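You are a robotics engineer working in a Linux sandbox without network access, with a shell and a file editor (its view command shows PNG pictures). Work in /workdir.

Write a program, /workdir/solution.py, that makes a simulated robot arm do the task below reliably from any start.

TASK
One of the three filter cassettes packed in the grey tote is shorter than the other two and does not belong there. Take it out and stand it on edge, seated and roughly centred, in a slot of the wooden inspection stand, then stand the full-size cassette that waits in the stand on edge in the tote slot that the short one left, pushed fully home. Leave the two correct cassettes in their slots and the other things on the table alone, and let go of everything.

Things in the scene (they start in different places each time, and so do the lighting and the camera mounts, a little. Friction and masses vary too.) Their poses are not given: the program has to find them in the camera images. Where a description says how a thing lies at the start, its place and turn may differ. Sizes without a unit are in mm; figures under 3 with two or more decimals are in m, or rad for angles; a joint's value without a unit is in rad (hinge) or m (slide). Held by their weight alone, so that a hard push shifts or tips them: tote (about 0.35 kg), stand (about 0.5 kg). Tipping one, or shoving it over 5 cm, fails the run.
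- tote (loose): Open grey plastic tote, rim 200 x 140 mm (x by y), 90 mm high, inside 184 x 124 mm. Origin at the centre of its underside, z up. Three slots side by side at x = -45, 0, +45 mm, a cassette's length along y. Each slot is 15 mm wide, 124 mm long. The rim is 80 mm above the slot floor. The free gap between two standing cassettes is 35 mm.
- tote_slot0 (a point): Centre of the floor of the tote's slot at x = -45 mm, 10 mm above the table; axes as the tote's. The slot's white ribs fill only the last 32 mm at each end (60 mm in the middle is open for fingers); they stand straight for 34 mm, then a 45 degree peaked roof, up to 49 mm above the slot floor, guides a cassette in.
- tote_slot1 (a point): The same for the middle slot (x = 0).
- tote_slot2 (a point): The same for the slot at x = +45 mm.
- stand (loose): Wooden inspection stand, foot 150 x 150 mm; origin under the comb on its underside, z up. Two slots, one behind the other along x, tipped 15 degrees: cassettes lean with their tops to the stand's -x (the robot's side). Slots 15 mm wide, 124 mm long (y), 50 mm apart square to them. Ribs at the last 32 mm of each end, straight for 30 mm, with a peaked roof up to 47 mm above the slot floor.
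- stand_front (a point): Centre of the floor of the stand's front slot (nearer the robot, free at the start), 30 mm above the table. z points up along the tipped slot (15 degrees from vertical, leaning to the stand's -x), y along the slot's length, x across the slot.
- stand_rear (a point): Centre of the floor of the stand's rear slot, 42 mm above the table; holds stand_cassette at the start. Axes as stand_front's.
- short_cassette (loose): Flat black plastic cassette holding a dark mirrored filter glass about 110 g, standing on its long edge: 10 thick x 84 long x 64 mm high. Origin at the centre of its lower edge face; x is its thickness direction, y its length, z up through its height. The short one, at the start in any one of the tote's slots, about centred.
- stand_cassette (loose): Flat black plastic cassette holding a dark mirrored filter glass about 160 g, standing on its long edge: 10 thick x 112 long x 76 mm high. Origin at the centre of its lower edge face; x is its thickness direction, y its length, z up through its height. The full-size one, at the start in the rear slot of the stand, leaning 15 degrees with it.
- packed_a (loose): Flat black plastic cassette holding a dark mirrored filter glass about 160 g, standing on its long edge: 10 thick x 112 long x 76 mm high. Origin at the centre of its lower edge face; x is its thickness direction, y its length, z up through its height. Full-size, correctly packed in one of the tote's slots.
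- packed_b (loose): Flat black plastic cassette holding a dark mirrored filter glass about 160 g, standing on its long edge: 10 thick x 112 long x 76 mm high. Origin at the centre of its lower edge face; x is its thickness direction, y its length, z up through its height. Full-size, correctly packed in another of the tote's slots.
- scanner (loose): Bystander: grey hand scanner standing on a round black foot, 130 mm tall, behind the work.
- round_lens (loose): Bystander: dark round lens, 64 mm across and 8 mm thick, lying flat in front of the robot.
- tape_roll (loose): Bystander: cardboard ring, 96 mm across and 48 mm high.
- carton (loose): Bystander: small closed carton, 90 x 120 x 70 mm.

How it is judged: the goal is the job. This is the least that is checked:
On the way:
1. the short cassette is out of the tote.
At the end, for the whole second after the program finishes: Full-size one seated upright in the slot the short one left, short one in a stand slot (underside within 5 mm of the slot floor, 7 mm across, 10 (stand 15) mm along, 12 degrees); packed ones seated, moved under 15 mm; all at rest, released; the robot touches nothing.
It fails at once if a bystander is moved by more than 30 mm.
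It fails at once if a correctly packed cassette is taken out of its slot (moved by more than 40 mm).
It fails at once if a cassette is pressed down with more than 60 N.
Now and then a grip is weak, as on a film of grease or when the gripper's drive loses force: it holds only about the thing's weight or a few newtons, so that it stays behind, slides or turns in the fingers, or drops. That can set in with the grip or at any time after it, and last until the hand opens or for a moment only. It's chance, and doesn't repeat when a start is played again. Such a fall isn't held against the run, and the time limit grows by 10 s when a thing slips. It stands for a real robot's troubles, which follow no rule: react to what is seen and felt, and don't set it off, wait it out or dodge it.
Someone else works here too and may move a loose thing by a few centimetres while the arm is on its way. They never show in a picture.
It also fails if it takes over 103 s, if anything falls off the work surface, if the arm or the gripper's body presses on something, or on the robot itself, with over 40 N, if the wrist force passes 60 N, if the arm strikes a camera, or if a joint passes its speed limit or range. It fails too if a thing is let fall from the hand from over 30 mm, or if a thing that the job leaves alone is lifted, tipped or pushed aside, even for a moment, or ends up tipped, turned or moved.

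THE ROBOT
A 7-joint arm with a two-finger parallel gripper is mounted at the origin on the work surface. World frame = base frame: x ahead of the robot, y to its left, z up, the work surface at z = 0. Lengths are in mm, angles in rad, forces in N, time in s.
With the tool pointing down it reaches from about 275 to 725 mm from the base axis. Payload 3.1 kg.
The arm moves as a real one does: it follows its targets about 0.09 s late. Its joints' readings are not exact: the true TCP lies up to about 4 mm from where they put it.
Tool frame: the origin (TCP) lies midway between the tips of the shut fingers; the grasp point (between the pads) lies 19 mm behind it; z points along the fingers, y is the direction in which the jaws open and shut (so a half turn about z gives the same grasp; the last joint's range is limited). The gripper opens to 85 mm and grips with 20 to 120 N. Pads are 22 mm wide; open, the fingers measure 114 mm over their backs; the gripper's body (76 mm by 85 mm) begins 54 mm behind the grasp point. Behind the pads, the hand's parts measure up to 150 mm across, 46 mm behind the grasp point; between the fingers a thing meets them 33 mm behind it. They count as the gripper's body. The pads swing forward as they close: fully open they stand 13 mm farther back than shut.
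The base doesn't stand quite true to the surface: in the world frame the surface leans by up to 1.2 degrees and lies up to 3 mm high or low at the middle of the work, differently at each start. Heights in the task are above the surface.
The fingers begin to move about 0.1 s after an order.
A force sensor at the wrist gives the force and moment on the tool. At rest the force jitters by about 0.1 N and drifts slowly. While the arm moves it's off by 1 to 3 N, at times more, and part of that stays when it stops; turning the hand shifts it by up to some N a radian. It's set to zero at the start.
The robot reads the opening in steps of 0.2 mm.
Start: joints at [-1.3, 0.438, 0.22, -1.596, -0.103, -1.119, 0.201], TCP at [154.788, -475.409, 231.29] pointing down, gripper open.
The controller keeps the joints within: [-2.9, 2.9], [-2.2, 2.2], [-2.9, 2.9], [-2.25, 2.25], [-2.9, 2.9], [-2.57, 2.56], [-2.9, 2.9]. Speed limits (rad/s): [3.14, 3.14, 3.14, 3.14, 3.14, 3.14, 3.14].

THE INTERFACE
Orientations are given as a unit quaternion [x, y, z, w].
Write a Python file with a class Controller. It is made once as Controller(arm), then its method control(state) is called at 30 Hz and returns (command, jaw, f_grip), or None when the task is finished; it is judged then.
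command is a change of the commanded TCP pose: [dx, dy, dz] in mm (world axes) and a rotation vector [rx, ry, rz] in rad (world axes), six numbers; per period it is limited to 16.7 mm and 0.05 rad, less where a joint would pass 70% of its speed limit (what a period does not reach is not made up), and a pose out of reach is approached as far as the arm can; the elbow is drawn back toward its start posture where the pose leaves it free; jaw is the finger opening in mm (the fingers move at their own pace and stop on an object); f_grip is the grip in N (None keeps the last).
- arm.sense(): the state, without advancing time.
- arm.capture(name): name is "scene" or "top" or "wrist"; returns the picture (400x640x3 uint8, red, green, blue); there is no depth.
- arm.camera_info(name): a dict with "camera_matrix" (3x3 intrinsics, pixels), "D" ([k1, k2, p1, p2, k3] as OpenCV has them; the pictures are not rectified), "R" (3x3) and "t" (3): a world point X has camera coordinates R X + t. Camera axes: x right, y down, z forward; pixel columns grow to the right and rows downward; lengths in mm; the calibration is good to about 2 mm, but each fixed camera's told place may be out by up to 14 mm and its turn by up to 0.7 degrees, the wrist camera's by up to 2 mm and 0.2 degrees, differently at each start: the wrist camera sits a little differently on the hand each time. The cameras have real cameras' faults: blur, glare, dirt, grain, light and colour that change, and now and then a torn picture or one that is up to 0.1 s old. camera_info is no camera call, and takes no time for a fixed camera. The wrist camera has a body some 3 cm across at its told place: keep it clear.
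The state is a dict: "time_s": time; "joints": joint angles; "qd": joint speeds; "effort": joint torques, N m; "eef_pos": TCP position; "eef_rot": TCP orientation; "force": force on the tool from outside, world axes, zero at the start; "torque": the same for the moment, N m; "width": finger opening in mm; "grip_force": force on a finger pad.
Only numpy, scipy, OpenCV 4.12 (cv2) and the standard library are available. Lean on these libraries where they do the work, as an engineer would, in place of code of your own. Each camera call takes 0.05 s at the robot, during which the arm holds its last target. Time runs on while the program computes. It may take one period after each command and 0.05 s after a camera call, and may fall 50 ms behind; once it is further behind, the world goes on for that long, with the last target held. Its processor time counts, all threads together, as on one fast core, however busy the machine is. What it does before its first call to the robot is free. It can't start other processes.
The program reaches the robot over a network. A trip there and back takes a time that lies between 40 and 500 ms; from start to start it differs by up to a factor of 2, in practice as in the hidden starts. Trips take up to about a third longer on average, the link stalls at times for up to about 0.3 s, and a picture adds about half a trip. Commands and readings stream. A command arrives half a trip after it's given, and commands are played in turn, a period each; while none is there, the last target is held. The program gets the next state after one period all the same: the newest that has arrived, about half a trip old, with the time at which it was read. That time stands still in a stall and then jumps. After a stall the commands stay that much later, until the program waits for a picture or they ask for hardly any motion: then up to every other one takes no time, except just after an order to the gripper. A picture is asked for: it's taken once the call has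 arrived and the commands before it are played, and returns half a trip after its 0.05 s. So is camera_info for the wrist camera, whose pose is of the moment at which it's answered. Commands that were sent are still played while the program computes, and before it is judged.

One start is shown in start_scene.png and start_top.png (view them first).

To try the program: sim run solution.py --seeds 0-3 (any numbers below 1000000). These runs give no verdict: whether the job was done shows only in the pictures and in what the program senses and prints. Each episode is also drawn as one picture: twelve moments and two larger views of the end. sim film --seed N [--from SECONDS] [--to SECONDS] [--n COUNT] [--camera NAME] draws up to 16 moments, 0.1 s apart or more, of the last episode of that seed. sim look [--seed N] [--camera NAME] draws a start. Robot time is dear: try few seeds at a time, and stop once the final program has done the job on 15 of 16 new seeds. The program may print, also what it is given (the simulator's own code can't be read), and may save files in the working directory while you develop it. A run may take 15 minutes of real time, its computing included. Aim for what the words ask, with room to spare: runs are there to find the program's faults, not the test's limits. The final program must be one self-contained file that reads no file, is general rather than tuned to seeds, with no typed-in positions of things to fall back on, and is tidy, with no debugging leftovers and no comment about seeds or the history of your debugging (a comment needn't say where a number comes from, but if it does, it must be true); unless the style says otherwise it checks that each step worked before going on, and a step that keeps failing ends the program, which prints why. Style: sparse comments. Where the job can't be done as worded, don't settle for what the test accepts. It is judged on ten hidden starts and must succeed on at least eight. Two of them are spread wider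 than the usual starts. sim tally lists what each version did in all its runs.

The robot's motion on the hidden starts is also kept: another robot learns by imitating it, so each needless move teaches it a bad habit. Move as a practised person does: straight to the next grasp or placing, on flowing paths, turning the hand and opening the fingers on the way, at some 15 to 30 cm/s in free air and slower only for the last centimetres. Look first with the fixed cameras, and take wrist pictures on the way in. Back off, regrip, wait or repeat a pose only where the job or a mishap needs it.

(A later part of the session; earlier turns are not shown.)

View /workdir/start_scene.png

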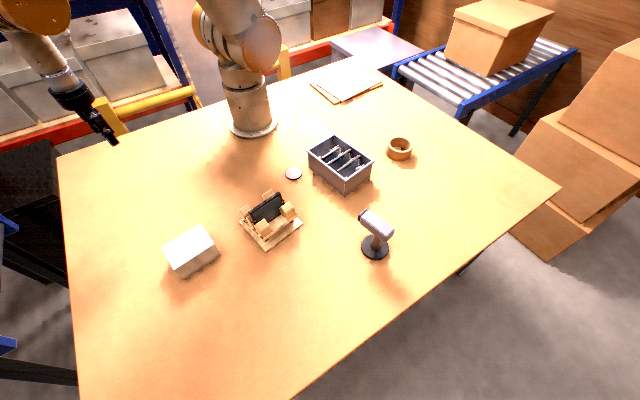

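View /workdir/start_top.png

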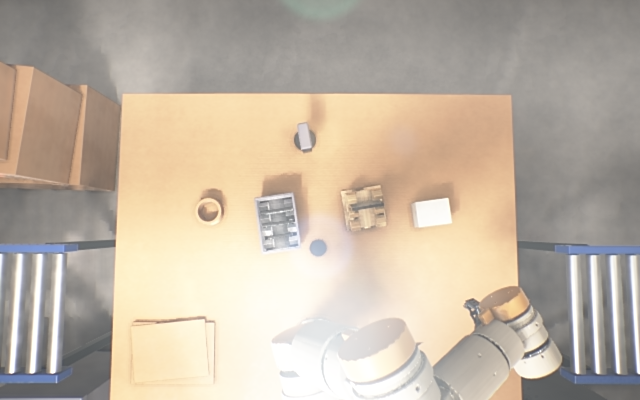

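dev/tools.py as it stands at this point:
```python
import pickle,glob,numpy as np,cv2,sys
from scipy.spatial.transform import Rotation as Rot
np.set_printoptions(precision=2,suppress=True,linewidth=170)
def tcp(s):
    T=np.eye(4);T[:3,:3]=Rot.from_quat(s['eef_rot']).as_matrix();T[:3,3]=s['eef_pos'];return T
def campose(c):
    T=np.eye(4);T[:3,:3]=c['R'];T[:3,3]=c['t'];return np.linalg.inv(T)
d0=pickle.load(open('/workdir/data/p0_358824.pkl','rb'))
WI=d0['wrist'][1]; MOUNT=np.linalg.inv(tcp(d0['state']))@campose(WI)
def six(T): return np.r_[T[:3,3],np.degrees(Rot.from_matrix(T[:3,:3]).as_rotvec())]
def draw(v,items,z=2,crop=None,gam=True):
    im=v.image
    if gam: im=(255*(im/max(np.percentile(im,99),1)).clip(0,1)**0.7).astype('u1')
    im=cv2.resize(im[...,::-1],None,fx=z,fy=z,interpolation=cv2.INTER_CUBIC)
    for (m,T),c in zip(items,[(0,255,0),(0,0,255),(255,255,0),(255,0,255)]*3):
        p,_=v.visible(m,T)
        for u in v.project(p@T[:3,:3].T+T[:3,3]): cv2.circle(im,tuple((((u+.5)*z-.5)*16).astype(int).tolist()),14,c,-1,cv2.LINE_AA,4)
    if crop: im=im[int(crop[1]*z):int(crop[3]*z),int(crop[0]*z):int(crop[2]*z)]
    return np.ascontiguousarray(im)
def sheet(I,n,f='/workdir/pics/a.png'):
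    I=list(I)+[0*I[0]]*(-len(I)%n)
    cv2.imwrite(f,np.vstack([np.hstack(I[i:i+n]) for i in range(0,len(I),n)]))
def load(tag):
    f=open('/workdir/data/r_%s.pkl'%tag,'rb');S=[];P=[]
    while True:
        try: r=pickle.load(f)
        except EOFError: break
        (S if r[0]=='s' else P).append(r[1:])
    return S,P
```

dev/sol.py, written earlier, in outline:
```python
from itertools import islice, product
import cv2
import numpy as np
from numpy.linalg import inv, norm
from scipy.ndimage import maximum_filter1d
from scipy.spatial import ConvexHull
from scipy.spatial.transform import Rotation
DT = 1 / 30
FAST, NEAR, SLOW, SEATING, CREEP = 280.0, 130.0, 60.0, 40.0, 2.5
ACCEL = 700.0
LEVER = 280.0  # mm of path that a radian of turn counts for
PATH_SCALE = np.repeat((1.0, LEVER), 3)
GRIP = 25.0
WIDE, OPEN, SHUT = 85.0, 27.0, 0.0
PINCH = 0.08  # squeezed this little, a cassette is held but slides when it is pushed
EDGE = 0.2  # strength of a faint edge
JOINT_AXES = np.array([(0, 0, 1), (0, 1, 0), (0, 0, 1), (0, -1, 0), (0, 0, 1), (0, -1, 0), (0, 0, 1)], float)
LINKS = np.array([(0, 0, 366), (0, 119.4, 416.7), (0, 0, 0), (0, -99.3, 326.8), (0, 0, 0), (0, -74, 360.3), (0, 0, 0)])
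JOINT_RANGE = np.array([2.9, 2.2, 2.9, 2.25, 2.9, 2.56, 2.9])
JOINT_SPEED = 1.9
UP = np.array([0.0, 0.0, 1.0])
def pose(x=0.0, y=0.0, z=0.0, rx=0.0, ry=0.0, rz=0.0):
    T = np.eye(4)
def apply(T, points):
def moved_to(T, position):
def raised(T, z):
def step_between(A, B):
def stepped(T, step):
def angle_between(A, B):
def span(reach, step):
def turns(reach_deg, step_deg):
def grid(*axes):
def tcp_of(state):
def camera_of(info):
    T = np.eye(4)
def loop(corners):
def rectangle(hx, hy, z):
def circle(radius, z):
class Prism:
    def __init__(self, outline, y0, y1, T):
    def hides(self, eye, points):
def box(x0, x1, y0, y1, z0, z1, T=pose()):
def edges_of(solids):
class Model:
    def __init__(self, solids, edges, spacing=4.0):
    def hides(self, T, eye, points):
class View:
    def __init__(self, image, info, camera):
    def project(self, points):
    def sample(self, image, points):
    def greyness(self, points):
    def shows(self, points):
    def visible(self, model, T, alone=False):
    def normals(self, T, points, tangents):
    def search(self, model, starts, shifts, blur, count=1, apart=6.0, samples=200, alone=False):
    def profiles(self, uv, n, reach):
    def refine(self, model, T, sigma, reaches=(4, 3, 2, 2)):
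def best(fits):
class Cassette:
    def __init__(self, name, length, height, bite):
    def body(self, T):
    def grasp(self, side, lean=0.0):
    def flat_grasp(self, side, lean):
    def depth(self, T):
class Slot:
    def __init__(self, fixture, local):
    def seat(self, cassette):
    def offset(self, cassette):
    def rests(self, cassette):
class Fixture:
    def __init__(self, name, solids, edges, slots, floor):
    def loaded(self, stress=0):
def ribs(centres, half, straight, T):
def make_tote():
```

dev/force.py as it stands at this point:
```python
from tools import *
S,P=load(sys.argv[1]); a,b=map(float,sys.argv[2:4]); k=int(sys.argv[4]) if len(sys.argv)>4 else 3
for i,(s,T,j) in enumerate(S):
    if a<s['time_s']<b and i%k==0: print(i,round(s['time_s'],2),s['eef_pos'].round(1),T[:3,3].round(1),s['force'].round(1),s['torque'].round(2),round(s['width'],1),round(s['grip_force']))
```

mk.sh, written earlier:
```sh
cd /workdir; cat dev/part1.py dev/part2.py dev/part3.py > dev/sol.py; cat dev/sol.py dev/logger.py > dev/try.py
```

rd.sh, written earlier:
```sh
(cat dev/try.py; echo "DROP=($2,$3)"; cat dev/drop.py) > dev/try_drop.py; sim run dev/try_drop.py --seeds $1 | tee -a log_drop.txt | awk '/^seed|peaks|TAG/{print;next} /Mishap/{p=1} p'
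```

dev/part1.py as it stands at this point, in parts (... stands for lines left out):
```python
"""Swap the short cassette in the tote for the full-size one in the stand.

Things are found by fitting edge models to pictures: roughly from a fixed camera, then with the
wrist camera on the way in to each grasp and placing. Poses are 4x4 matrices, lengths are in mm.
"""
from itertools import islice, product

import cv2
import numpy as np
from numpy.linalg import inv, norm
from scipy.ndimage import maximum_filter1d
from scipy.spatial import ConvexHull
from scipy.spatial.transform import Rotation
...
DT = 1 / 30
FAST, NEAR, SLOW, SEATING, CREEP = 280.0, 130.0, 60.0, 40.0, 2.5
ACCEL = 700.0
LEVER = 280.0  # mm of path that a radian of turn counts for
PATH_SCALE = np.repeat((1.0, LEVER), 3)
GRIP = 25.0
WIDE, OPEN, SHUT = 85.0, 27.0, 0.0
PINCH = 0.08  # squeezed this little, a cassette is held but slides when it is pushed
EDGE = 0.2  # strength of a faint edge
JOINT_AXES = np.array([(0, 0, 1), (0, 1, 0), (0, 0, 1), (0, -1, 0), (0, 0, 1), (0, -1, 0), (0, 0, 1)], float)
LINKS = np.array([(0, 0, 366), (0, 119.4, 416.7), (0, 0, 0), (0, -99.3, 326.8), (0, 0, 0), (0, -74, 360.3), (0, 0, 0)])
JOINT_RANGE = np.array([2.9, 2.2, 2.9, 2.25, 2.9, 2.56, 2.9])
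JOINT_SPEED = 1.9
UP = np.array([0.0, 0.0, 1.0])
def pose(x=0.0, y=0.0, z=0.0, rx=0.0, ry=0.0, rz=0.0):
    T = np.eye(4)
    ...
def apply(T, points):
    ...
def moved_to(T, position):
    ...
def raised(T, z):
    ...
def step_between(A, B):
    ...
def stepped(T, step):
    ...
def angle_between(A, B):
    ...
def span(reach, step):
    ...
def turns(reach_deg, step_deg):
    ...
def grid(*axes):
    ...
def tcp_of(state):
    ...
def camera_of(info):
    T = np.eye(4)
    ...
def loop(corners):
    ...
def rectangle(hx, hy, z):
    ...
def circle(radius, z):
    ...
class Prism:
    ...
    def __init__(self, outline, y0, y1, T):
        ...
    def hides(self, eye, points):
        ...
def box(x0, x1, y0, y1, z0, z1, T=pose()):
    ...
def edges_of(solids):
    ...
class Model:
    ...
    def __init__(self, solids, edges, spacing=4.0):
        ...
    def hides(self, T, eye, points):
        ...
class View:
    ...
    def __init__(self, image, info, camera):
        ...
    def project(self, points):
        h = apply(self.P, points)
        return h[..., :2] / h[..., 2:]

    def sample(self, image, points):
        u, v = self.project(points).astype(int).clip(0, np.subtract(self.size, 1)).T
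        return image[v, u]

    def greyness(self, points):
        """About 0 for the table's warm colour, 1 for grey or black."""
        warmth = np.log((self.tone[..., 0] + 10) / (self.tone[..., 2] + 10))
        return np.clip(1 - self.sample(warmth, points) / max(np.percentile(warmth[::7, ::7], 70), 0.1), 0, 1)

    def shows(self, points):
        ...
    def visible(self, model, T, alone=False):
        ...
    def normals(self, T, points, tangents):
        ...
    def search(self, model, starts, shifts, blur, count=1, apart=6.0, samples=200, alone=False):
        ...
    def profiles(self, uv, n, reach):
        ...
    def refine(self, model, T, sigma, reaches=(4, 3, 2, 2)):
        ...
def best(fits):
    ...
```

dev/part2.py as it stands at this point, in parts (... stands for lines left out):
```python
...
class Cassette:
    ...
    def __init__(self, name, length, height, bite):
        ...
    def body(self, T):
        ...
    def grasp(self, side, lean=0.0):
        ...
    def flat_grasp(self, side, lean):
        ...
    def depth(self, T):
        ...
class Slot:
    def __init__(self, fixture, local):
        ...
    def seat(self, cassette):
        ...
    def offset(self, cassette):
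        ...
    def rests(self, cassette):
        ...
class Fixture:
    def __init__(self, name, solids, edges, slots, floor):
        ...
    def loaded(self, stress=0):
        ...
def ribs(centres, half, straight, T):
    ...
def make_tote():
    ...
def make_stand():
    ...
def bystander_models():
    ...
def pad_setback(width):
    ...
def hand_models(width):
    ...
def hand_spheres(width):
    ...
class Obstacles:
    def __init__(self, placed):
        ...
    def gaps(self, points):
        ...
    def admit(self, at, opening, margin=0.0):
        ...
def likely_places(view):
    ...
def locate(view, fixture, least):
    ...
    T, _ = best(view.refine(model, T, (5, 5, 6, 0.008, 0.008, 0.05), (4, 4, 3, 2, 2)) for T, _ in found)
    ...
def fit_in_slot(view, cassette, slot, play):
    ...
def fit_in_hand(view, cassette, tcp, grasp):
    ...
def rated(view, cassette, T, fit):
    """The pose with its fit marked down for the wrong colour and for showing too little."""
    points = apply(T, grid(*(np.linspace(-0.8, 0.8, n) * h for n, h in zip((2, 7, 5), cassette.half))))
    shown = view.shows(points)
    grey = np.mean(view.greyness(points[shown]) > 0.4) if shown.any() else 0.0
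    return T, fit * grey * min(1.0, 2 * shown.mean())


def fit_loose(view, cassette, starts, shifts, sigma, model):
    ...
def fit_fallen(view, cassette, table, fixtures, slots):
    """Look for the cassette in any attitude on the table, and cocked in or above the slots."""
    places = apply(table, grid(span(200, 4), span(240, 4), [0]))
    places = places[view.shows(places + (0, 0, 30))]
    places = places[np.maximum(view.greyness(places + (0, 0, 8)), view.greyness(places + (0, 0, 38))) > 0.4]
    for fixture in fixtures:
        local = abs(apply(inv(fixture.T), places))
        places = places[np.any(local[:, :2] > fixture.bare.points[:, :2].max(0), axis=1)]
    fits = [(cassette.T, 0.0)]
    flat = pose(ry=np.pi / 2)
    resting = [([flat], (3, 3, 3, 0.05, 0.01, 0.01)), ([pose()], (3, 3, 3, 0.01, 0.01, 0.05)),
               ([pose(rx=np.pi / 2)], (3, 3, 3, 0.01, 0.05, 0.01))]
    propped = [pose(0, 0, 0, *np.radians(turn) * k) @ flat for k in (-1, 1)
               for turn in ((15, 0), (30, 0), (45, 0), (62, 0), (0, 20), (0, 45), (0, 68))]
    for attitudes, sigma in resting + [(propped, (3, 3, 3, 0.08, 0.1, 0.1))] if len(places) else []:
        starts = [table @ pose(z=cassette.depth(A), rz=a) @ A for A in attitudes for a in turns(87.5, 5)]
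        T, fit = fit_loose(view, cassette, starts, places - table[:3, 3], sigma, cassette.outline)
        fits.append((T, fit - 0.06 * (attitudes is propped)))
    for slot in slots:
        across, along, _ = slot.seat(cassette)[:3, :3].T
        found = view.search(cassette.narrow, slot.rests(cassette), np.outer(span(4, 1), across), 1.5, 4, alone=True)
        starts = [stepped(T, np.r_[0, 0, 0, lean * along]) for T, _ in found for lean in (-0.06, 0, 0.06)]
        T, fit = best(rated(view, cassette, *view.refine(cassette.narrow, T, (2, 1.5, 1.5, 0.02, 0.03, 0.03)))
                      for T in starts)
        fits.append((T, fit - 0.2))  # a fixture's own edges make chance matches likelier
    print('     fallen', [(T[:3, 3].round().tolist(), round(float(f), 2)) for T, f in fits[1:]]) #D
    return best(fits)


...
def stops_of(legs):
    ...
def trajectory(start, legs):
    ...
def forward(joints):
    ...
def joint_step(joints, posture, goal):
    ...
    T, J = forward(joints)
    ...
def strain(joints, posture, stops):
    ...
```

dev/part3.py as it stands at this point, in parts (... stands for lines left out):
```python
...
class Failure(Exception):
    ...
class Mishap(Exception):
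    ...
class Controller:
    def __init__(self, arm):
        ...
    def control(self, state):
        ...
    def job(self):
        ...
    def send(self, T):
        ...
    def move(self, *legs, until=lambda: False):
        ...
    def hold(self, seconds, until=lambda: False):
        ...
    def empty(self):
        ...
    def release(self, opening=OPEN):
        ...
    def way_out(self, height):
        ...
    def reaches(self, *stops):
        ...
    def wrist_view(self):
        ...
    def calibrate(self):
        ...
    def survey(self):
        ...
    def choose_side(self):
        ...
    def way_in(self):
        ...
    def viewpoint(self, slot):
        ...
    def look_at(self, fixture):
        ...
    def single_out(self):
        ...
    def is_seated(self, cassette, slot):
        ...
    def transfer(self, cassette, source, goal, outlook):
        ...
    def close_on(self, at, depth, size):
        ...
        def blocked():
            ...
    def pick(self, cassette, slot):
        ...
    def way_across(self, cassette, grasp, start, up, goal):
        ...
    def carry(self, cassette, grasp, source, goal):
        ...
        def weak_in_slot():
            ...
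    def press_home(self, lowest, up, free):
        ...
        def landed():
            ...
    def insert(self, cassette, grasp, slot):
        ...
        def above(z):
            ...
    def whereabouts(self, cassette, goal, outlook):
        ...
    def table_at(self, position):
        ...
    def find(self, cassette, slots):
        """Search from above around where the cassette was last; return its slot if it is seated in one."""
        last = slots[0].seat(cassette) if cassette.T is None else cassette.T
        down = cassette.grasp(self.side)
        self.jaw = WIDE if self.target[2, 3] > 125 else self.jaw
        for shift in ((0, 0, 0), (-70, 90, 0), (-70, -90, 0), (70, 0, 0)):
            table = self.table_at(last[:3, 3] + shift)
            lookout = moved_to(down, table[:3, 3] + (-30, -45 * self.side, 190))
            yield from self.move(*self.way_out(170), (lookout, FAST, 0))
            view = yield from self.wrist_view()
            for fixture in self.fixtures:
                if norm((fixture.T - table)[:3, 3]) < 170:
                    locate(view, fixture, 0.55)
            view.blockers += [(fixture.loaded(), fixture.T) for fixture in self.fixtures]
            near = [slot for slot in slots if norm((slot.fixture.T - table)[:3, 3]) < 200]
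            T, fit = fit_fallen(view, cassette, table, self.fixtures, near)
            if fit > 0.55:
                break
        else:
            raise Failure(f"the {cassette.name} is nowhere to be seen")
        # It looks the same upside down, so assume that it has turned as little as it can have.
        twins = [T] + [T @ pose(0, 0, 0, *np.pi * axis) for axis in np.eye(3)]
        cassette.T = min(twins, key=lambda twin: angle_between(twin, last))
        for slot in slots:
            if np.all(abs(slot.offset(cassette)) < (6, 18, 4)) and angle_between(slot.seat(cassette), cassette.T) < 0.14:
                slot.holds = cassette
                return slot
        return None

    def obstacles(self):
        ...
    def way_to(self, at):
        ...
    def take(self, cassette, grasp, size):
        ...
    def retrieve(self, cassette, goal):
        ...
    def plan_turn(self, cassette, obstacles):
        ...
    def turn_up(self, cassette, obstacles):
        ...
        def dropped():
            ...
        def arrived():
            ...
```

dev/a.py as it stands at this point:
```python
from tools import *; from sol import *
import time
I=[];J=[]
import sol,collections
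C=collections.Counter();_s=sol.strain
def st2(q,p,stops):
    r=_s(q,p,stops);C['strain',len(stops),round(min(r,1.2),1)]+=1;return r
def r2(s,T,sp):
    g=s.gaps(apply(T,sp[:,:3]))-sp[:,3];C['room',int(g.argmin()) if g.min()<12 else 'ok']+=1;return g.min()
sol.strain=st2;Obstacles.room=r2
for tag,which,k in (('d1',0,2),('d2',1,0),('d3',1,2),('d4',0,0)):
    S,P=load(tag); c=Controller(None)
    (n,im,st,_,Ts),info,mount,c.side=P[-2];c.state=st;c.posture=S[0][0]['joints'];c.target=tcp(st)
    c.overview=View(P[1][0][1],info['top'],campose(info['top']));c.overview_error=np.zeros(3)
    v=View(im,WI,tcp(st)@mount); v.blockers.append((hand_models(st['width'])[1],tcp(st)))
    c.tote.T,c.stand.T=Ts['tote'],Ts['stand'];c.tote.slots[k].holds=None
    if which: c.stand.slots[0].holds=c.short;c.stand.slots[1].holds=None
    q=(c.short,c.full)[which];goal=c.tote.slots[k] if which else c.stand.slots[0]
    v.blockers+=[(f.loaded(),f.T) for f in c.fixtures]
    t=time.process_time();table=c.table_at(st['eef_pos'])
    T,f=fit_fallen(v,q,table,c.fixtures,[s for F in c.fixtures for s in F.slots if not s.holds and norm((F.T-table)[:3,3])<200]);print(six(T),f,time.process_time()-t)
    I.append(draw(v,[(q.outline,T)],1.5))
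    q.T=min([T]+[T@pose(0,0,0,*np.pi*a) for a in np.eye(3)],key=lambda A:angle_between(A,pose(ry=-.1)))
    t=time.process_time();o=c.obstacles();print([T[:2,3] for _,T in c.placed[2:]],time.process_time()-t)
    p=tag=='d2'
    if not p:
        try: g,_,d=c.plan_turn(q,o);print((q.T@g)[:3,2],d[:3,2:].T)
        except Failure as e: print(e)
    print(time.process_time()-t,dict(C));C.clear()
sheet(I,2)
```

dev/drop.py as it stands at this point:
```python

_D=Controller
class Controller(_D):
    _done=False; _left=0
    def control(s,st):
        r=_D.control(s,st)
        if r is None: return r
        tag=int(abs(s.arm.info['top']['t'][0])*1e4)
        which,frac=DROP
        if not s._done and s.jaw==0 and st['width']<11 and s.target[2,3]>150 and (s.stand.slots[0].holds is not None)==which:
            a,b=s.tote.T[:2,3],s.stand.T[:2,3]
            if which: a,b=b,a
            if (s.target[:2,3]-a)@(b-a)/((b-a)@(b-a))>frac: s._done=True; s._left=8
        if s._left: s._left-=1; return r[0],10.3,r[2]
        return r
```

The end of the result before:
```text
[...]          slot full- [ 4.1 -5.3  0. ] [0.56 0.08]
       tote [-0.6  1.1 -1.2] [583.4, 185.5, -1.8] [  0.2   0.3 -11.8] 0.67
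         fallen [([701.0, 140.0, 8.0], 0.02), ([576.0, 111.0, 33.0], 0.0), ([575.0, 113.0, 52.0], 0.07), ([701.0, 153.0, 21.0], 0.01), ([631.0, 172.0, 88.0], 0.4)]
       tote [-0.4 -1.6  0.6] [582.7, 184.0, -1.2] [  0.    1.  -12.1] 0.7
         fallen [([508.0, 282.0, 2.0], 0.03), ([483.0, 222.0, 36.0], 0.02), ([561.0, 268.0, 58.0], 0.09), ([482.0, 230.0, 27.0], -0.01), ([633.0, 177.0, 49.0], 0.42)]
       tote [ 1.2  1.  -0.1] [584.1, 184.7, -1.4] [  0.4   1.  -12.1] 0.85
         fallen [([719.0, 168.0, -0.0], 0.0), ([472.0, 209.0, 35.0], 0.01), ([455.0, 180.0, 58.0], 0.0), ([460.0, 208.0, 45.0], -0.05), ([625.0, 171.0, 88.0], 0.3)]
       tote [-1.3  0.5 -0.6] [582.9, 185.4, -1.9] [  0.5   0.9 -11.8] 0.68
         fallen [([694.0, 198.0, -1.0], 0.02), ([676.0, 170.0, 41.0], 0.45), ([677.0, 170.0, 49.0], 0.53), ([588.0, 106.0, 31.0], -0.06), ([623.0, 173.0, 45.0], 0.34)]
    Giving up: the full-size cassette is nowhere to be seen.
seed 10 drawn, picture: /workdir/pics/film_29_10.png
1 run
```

```bash
cd /workdir; cp data/r_203283.pkl data/r_d5.pkl; cp data/r_445652.pkl data/r_d6.pkl; cp data/r_321228.pkl data/r_d7.pkl; cat > dev/e.py <<'E'
from tools import *
sheet([p[0][1][...,::-1] for p in load('d5')[1][-5:-1]+load('d6')[1][6:7]+load('d7')[1][3:4]],3)
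E
python3 dev/e.py
```

View /workdir/pics/a.png

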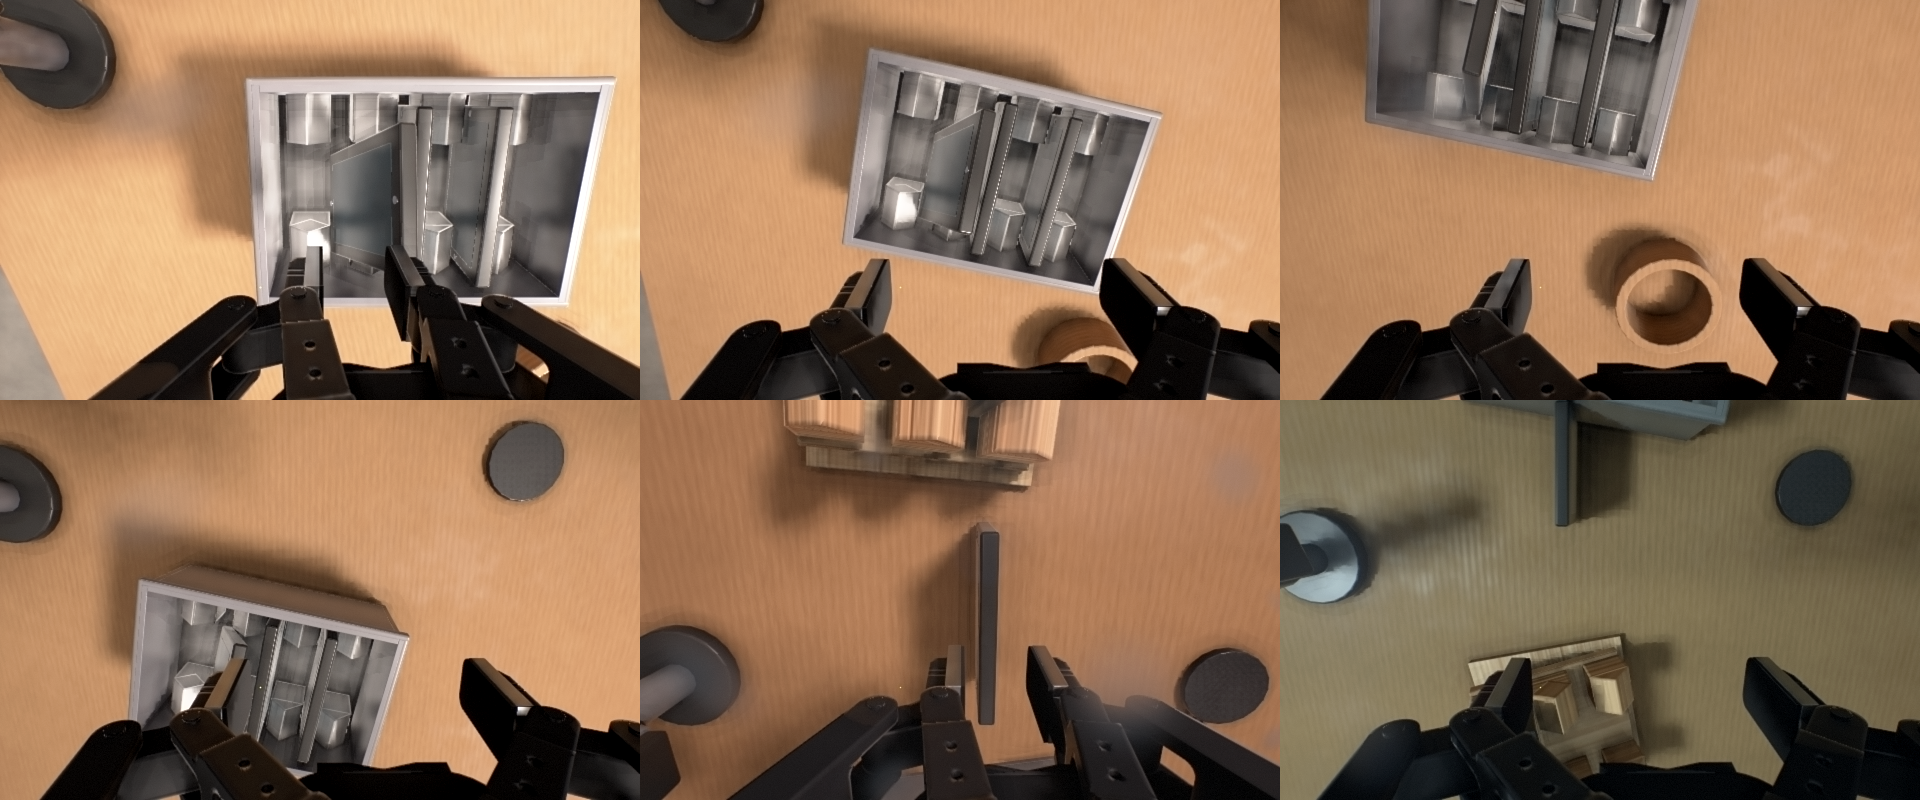

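```bash
cd /workdir; python3 - <<'E'
s=open('dev/part1.py').read()
i=s.index("    def greyness"); j=s.index("    def shows")
s=s[:i]+'''    @cached_property
    def grey(self):
        """1 where the picture is clearly less warm in colour than the table, else 0."""
        warmth = np.log((self.tone[..., 0] + 10) / (self.tone[..., 2] + 10))
        return (warmth < 0.62 * max(np.percentile(warmth[::7, ::7], 70), 0.1)).astype(np.uint8)

    def grey_share(self, points):
        mask = np.zeros_like(self.grey)
        cv2.fillConvexPoly(mask, cv2.convexHull(self.project(points).clip(-2000, 2000).astype(np.int32)), 1)
        return cv2.mean(self.grey, mask)[0]

'''+s[j:]
s=s.replace("from itertools","from functools import cached_property\nfrom itertools")
open('dev/part1.py','w').write(s)
s=open('dev/part2.py').read()
s=s.replace('''    shown = view.shows(points)
    grey = np.mean(view.greyness(points[shown]) > 0.4) if shown.any() else 0.0
    return T, fit * grey * min(1.0, 2 * shown.mean())
''','''    return T, fit * min(1.0, 1.25 * view.grey_share(points)) * min(1.0, 2 * view.shows(points).mean())
''')
s=s.replace("places[np.maximum(view.greyness(places + (0, 0, 8)), view.greyness(places + (0, 0, 38))) > 0.4]","places[view.sample(view.grey, places + 8 * UP) + view.sample(view.grey, places + 38 * UP) > 0]")
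i=s.index("        across, along, _ = slot.seat(cassette)[:3, :3].T"); j=s.index("    print('     fallen")
s=s[:i]+'''        floor = slot.fixture.T @ slot.local
        on_end = [floor @ pose(ry=lean, rz=twist) @ pose(z=cassette.length / 2, rx=np.pi / 2)
                  for lean in turns(28, 4) for twist in turns(16, 4)]
        cocked = view.search(cassette.narrow, slot.rests(cassette), np.outer(span(4, 1), floor[:3, 0]), 1.5, 4, alone=True)
        askew = view.search(cassette.narrow, on_end, grid(span(10, 2), span(26, 2), [0]) @ floor[:3, :3].T, 1.5, 4, alone=True)
        starts = [stepped(T, np.r_[0, 0, 0, lean * floor[:3, 1]]) for T, _ in cocked + askew for lean in (-0.05, 0, 0.05)]
        T, fit = best(rated(view, cassette, *view.refine(cassette.narrow, T, (2, 1.5, 1.5, 0.02, 0.03, 0.03)))
                      for T in starts)
        fits.append((T, fit - 0.18))  # a fixture's own edges make chance matches likelier
'''+s[j:]
open('dev/part2.py','w').write(s)
s=open('dev/part3.py').read()
s=s.replace("(-30, -45 * self.side, 190)","(-20, -15 * self.side, 220)").replace("((0, 0, 0), (-70, 90, 0), (-70, -90, 0), (70, 0, 0))","((0, 0, 0), (-70, 60, 0), (-70, -60, 0), (60, 0, 0))").replace("if fit > 0.55:\n                break","if fit > 0.58:\n                break")
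s=s.replace("            yield from self.move(*self.way_out(170), (lookout","            lookout[:2, 3] *= min(1.0, 670 / norm(lookout[:2, 3]))\n            yield from self.move(*self.way_out(170), (lookout")
open('dev/part3.py','w').write(s)
s=open('dev/a.py').read()
s=s.replace("('d4',0,0))","('d4',0,0),('d5',1,2))").replace("=P[-2]","=P[-4 if tag=='d5' else -2]")
open('dev/a.py','w').write(s)
s=open('dev/drop.py').read()
s=s.replace("        if s._left: s._left-=1; return r[0],10.3,r[2]","""        if s._left:
            s._left-=1; c=np.array(r[0]); c[4]+=TIP*((s._left<8)-int(s._left>=20))/8
            return c,10.3 if 10<s._left<20 else r[1],r[2]""").replace("s._left=8","s._left=28").replace("which,frac=DROP","which,frac,TIP=DROP")
open('dev/drop.py','w').write(s)
E
sed -i 's/\$2,\$3/$2,$3,$4/' dev/rd.sh; sh dev/mk.sh;  OMP_NUM_THREADS=1 python3 dev/a.py | cut -c1-200| grep -v -e strain -e array; sh dev/rd.sh 8 1 0.1 0.15
```

View /workdir/pics/a.png

```text
     fallen [([554.0, 15.0, 1.0], 0.84), ([581.0, 3.0, 27.0], 0.43), ([581.0, 10.0, 37.0], 0.62), ([550.0, 12.0, 20.0], 0.66), ([579.0, 125.0, 74.0], -0.18)]
[553.7   14.6    0.92   5.75  89.88  -4.11] 0.841257937682263 1.6620758770000001
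[-0.06 -0.53 -0.85] [[  0.32   0.78  -0.53]
 [480.64 150.95  40.31]]
     fallen [([376.0, 24.0, -1.0], 0.11), ([562.0, -61.0, 32.0], 0.93), ([562.0, -51.0, 51.0], 0.91), ([398.0, 1.0, 48.0], 0.33), ([531.0, 113.0, 58.0], 0.24)]
[561.71 -60.65  32.3   -0.01   0.2    0.07] 0.926270206446811 1.489743261
0.2373539349999998 {}
     fallen [([682.0, 128.0, 9.0], 0.22), ([685.0, 147.0, 32.0], 0.27), ([704.0, 251.0, 51.0], 0.2), ([682.0, 147.0, 32.0], 0.34), ([635.0, 194.0, 65.0], 0.71)]
[634.59 193.57  65.09 -88.97   9.48  -8.88] 0.7072304311275153 1.5068028880000002
[ 0.14  0.7  -0.7 ] [[ -0.1   -0.7   -0.71]
 [423.95 266.28  55.23]]
     fallen [([465.0, -26.0, 6.0], 0.71), ([494.0, -29.0, 25.0], 0.56), ([494.0, -50.0, 34.0], 0.63), ([466.0, -27.0, 14.0], 0.69), ([490.0, 22.0, 57.0], 0.08)]
[464.81 -26.21   5.57  -3.43  90.26   4.07] 0.7060050385132066 1.4979329030000006
the short cassette lies where the hand cannot right it
     fallen [([702.0, 136.0, 9.0], 0.13), ([591.0, 107.0, 33.0], 0.18), ([519.0, 311.0, 58.0], 0.01), ([699.0, 143.0, 21.0], 0.21), ([625.0, 173.0, 88.0], 0.53)]
[625.43 173.    88.16  17.84  -4.62 -11.68] 0.5261021943528381 1.435318907000001
[ 0.21  0.87 -0.45] [[  0.09   0.7   -0.7 ]
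 [476.78  33.14  52.78]]
seed 8: ran (83.86 s, 7.96 s of it while the program computed)
  peaks (forces smoothed over 0.04 s; joint_speed as a share of its limit): {'wrist_N': 25.29, 'joint_speed': 0.7}
    TAG 445652
    Mishap with the full-size cassette: it left the fingers.
    23.4417 [550. -45. 187.]
         fallen [([537.0, -13.0, 12.0], 0.74), ([568.0, -17.0, 38.0], 0.42), ([566.0, -27.0, 47.0], 0.52), ([538.0, -14.0, 19.0], 0.78), ([511.0, 159.0, 62.0], -0.18), ([612.0, -187.0, 94.0], -0.14)]
       turn 76 [ 0.16  0.69 -0.71] [481. -92.  46.] [ 0.27 -0.65 -0.71]
       approach 33.0 [-1.7 -1.  -6.1  0.   1.1  0.3] 0.69
       grip 35.0 72.7 0 [2.8 2.  0.6]
    Mishap with the full-size cassette: it left the fingers.
    35.075 [534. -14.  13.]
       tote [-2.2 -1.9  0.9] [557.6, 144.5, -2.6] [0.2 0.1 9. ] 0.82
         fallen [([554.0, -13.0, 14.0], 0.88), ([578.0, -16.0, 30.0], 0.59), ([521.0, -28.0, 48.0], 0.61), ([554.0, -13.0, 15.0], 0.84), ([497.0, 116.0, 59.0], 0.05)]
       turn 76 [ 0.07  0.71 -0.7 ] [481. -92.  46.] [ 0.27 -0.65 -0.71]
       approach 47.5 [ 4.6  2.4 -8.3  0.2  0.8  0. ] 0.93
       grip 49.4 75.1 17 [ 4.1 -5.9 13.9]
       seat 57.1 True 2.4 1.3
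       turn 10 [ 0.65  0.27 -0.71] [ 424. -124.   51.] [-0.1  -0.7  -0.71]
       approach 63.5 [ 9.  10.7  3.5 -0.6 -0.3  0.1] 0.15
       approach 64.5 [ 8.  14.7  0.6 -0.8 -0.1  0. ] 0.18
    Mishap with the full-size cassette: it is not where it was.
    64.5167 [480. -90.  53.]
         fallen [([491.0, -121.0, 6.0], 0.79), ([471.0, -156.0, 31.0], 0.37), ([463.0, -140.0, 51.0], 0.57), ([492.0, -122.0, 14.0], 0.73), ([614.0, -214.0, 75.0], -0.0)]
       turn 76 [ 0.31 -0.63 -0.71] [ 450. -119.   46.] [-0.1   0.71 -0.7 ]
       approach 72.8 [ 0.4 -5.  -0.9 -0.9 -0.5  0.4] 0.75
       grip 74.8 74.9 28 [-2.6  1.8  3.6]
       seat 80.7 True 5.6 0.0
    Giving up: the full-size cassette lies where the hand cannot right it.
seed 8 drawn, picture: /workdir/pics/film_30_8.png
1 run
```

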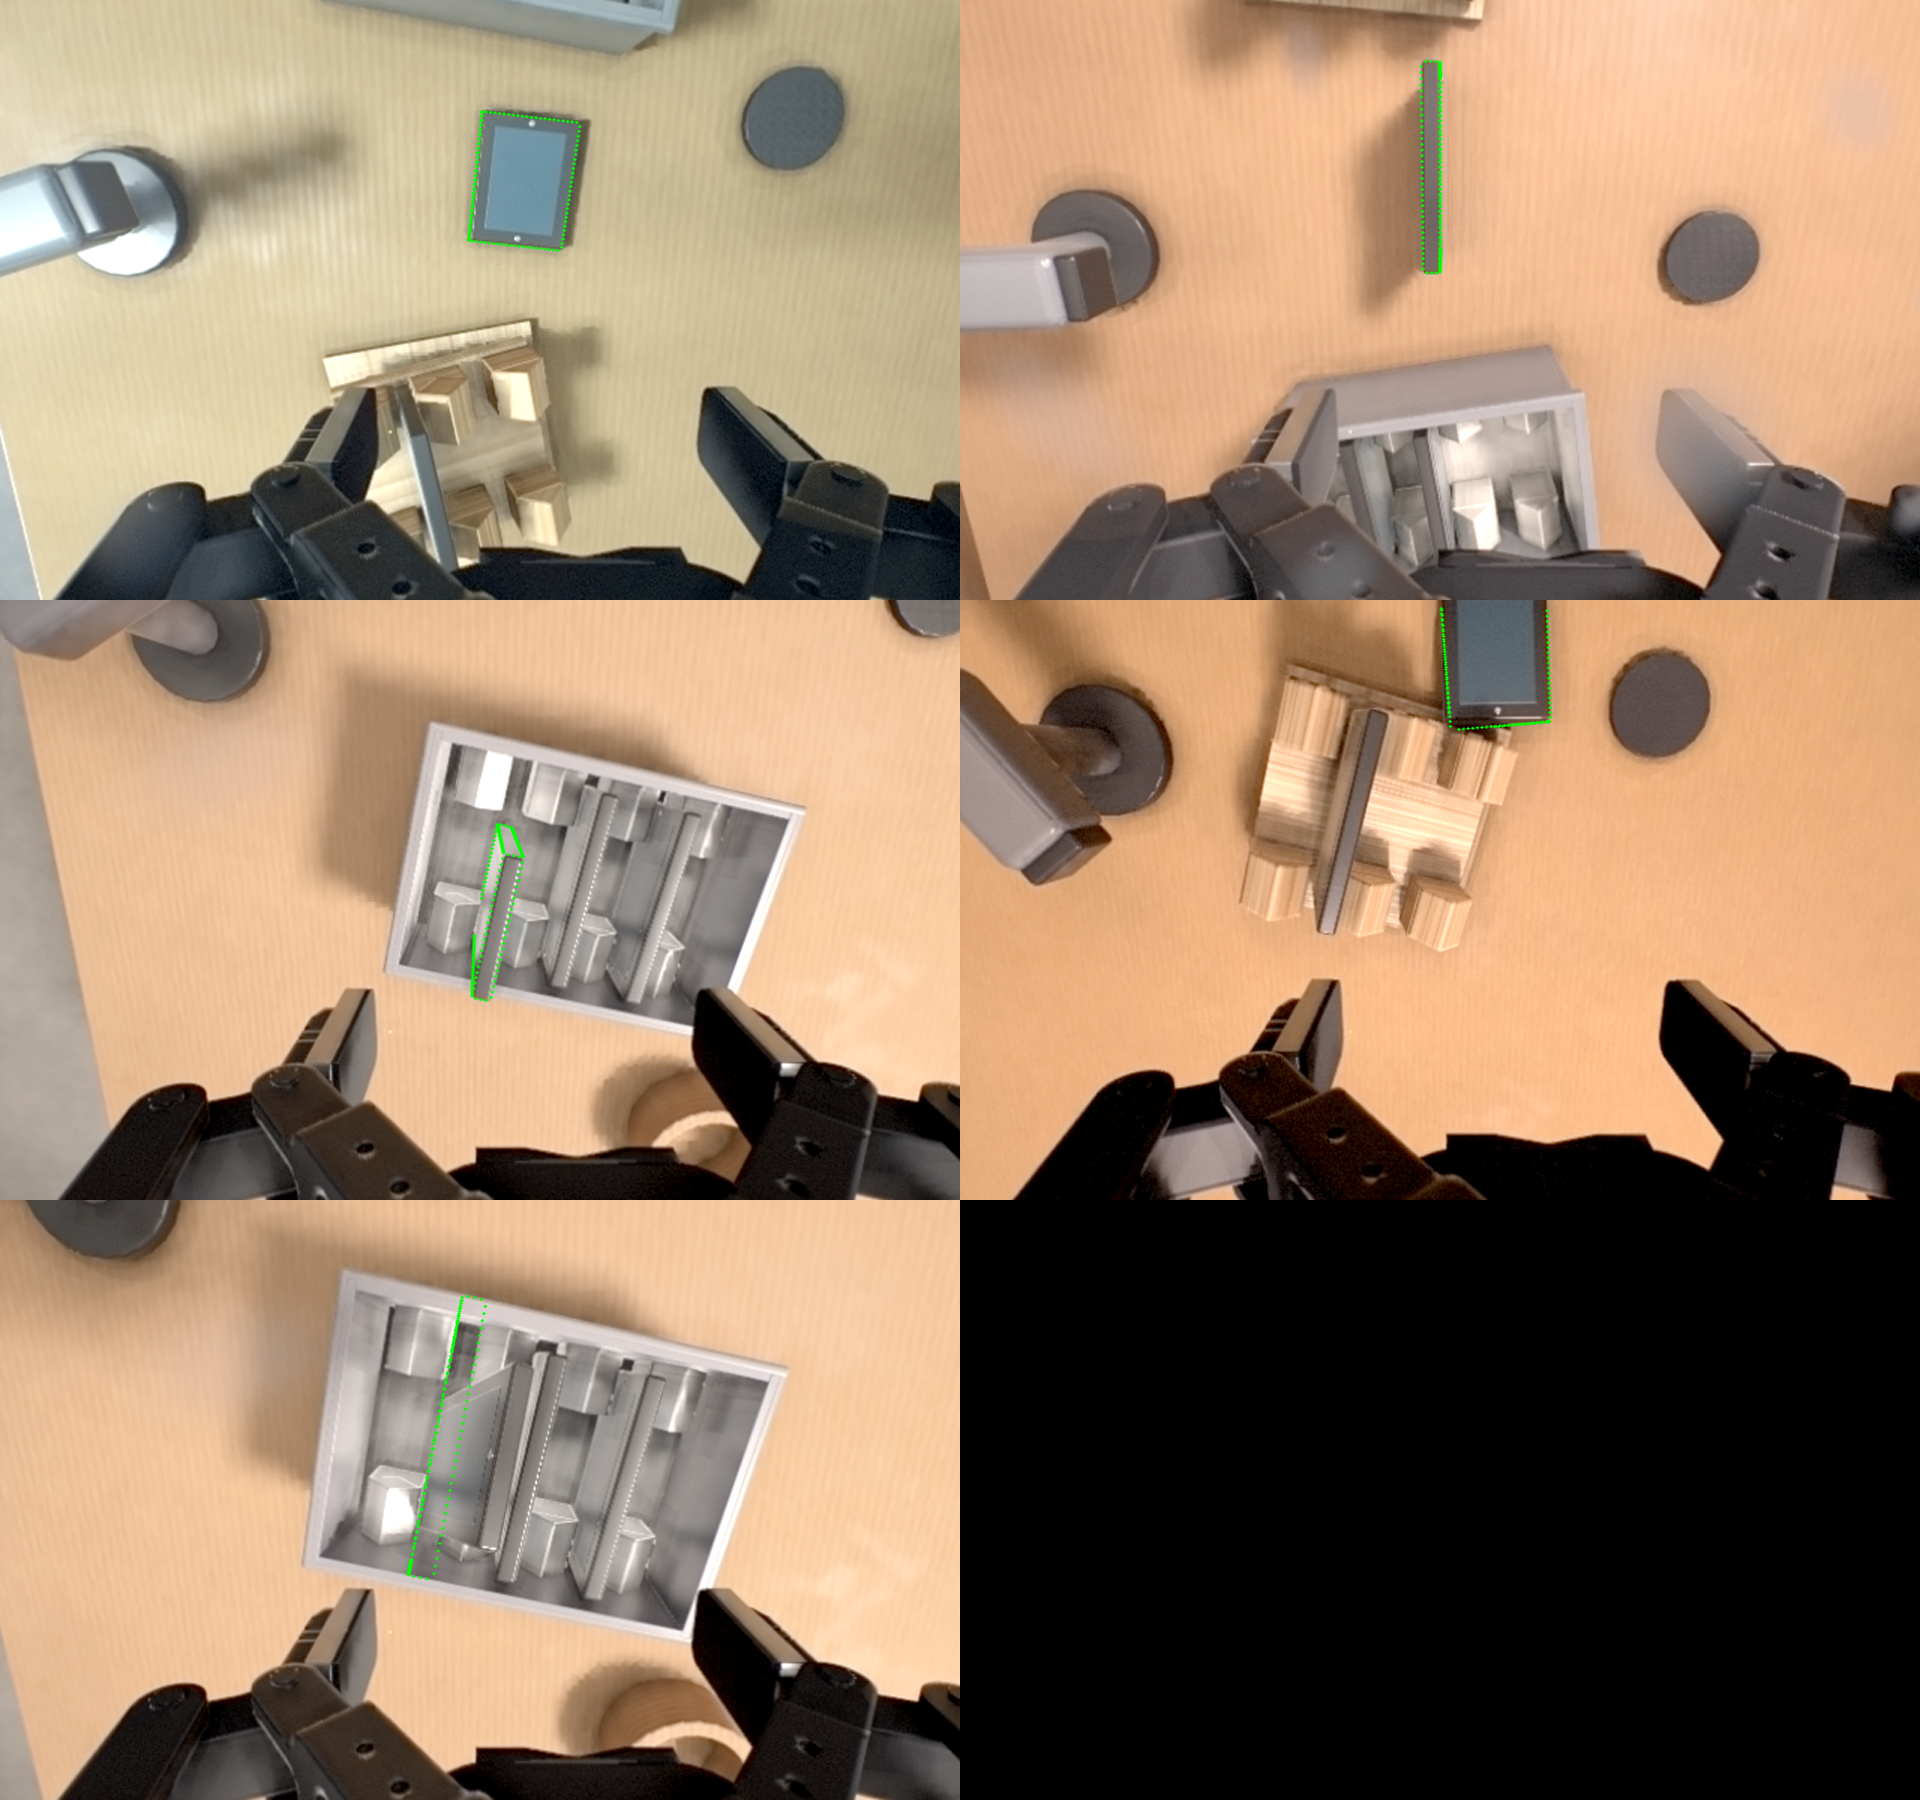

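```bash
cd /workdir; cp data/r_445652.pkl data/r_d8.pkl; cat > dev/e.py <<'E'
from tools import *; from sol import *
S,P=load(sys.argv[1]);c=Controller(None);I=[];q=getattr(c,sys.argv[2])
for k in range(int(sys.argv[3]),len(P)):
    (n,im,st,_,Ts),info,mount,side=P[k]
    v=View(im,WI,tcp(st)@mount);T=P[min(k+1,len(P)-1)][0][4][sys.argv[2]];print(k,round(st['time_s'],1),T[:3,3],T[2,:3])
    I.append(draw(v,[(q.outline,T)],1.5,(110,0,540,330)))
sheet(I[:9],3)
E
python3 dev/e.py d8 full 5; python3 dev/force.py d8 55.5 58.3 5
```

View /workdir/pics/a.png

```text
5 26.3 [537.78 -14.47  18.87] [ 1.   -0.   -0.05]
6 33.0 [533.99 -14.45  12.81] [ 1.   -0.   -0.03]
7 40.6 [553.81 -13.21  13.55] [1. 0. 0.]
8 47.5 [480.44 -90.34  53.32] [ 0.01 -1.    0.  ]
9 63.5 [480.44 -90.34  53.32] [ 0.01 -1.    0.  ]
10 64.5 [480.44 -90.34  53.32] [ 0.01 -1.    0.  ]
11 68.4 [ 491.36 -120.84    6.26] [-1.   -0.01 -0.  ]
12 72.8 [ 491.36 -120.84    6.26] [-1.   -0.01 -0.  ]
1320 55.59 [480.6 -91.9  51.8] [481.1 -91.9  49.6] [ 2.   3.6 -3. ] [ 0.84  0.38 -0.  ] 75.8 1
1325 55.75 [480.6 -91.9  51.4] [481.1 -91.9  49.2] [ 2.2  3.8 -3.2] [0.86 0.39 0.  ] 75.8 1
1330 55.86 [480.5 -91.9  51.1] [481.1 -91.9  48.8] [ 2.2  4.  -3.2] [ 0.85  0.39 -0.  ] 75.8 1
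1335 56.08 [480.7 -91.8  50.6] [481.1 -91.9  48.3] [ 2.5  3.7 -2.9] [0.85 0.38 0.01] 75.8 1
1340 56.27 [480.7 -91.8  50.2] [481.1 -91.9  47.9] [ 2.3  3.7 -3.2] [0.84 0.39 0.  ] 75.8 1
1345 56.38 [480.7 -91.6  49.8] [481.1 -91.9  47.5] [ 2.1  4.  -3. ] [0.84 0.39 0.01] 75.8 1
1350 56.55 [480.6 -91.7  49.4] [481.1 -91.9  47.1] [ 2.1  4.  -3.2] [0.84 0.39 0.01] 75.8 1
1355 56.77 [480.5 -91.8  49. ] [481.1 -91.9  46.7] [ 2.6  3.8 -2.5] [0.74 0.3  0.04] 75.8 1
1360 56.88 [480.6 -91.9  49. ] [481.1 -91.9  46.3] [ 2.3  3.6 -1.9] [ 0.67  0.35 -0.  ] 75.8 1
1365 57.08 [480.8 -92.2  48.8] [481.1 -91.9  45.8] [ 2.3  2.8 -0. ] [ 0.29  0.28 -0.04] 75.8 1
1370 57.26 [480.9 -92.3  48.5] [481.1 -91.9  45.8] [2.7 2.9 1.4] [0.09 0.08 0.01] 75.8 1
1375 57.43 [480.8 -92.   47.7] [481.1 -91.9  45.8] [3.1 2.8 0.9] [0.15 0.06 0.03] 75.8 1
1380 57.58 [480.7 -91.9  47.3] [481.1 -91.9  45.8] [3.  2.7 0.9] [0.15 0.04 0.06] 75.8 1
1385 57.76 [480.7 -91.9  46.8] [481.1 -91.9  45.8] [3.1 2.9 1.3] [0.16 0.02 0.07] 75.8 1
```

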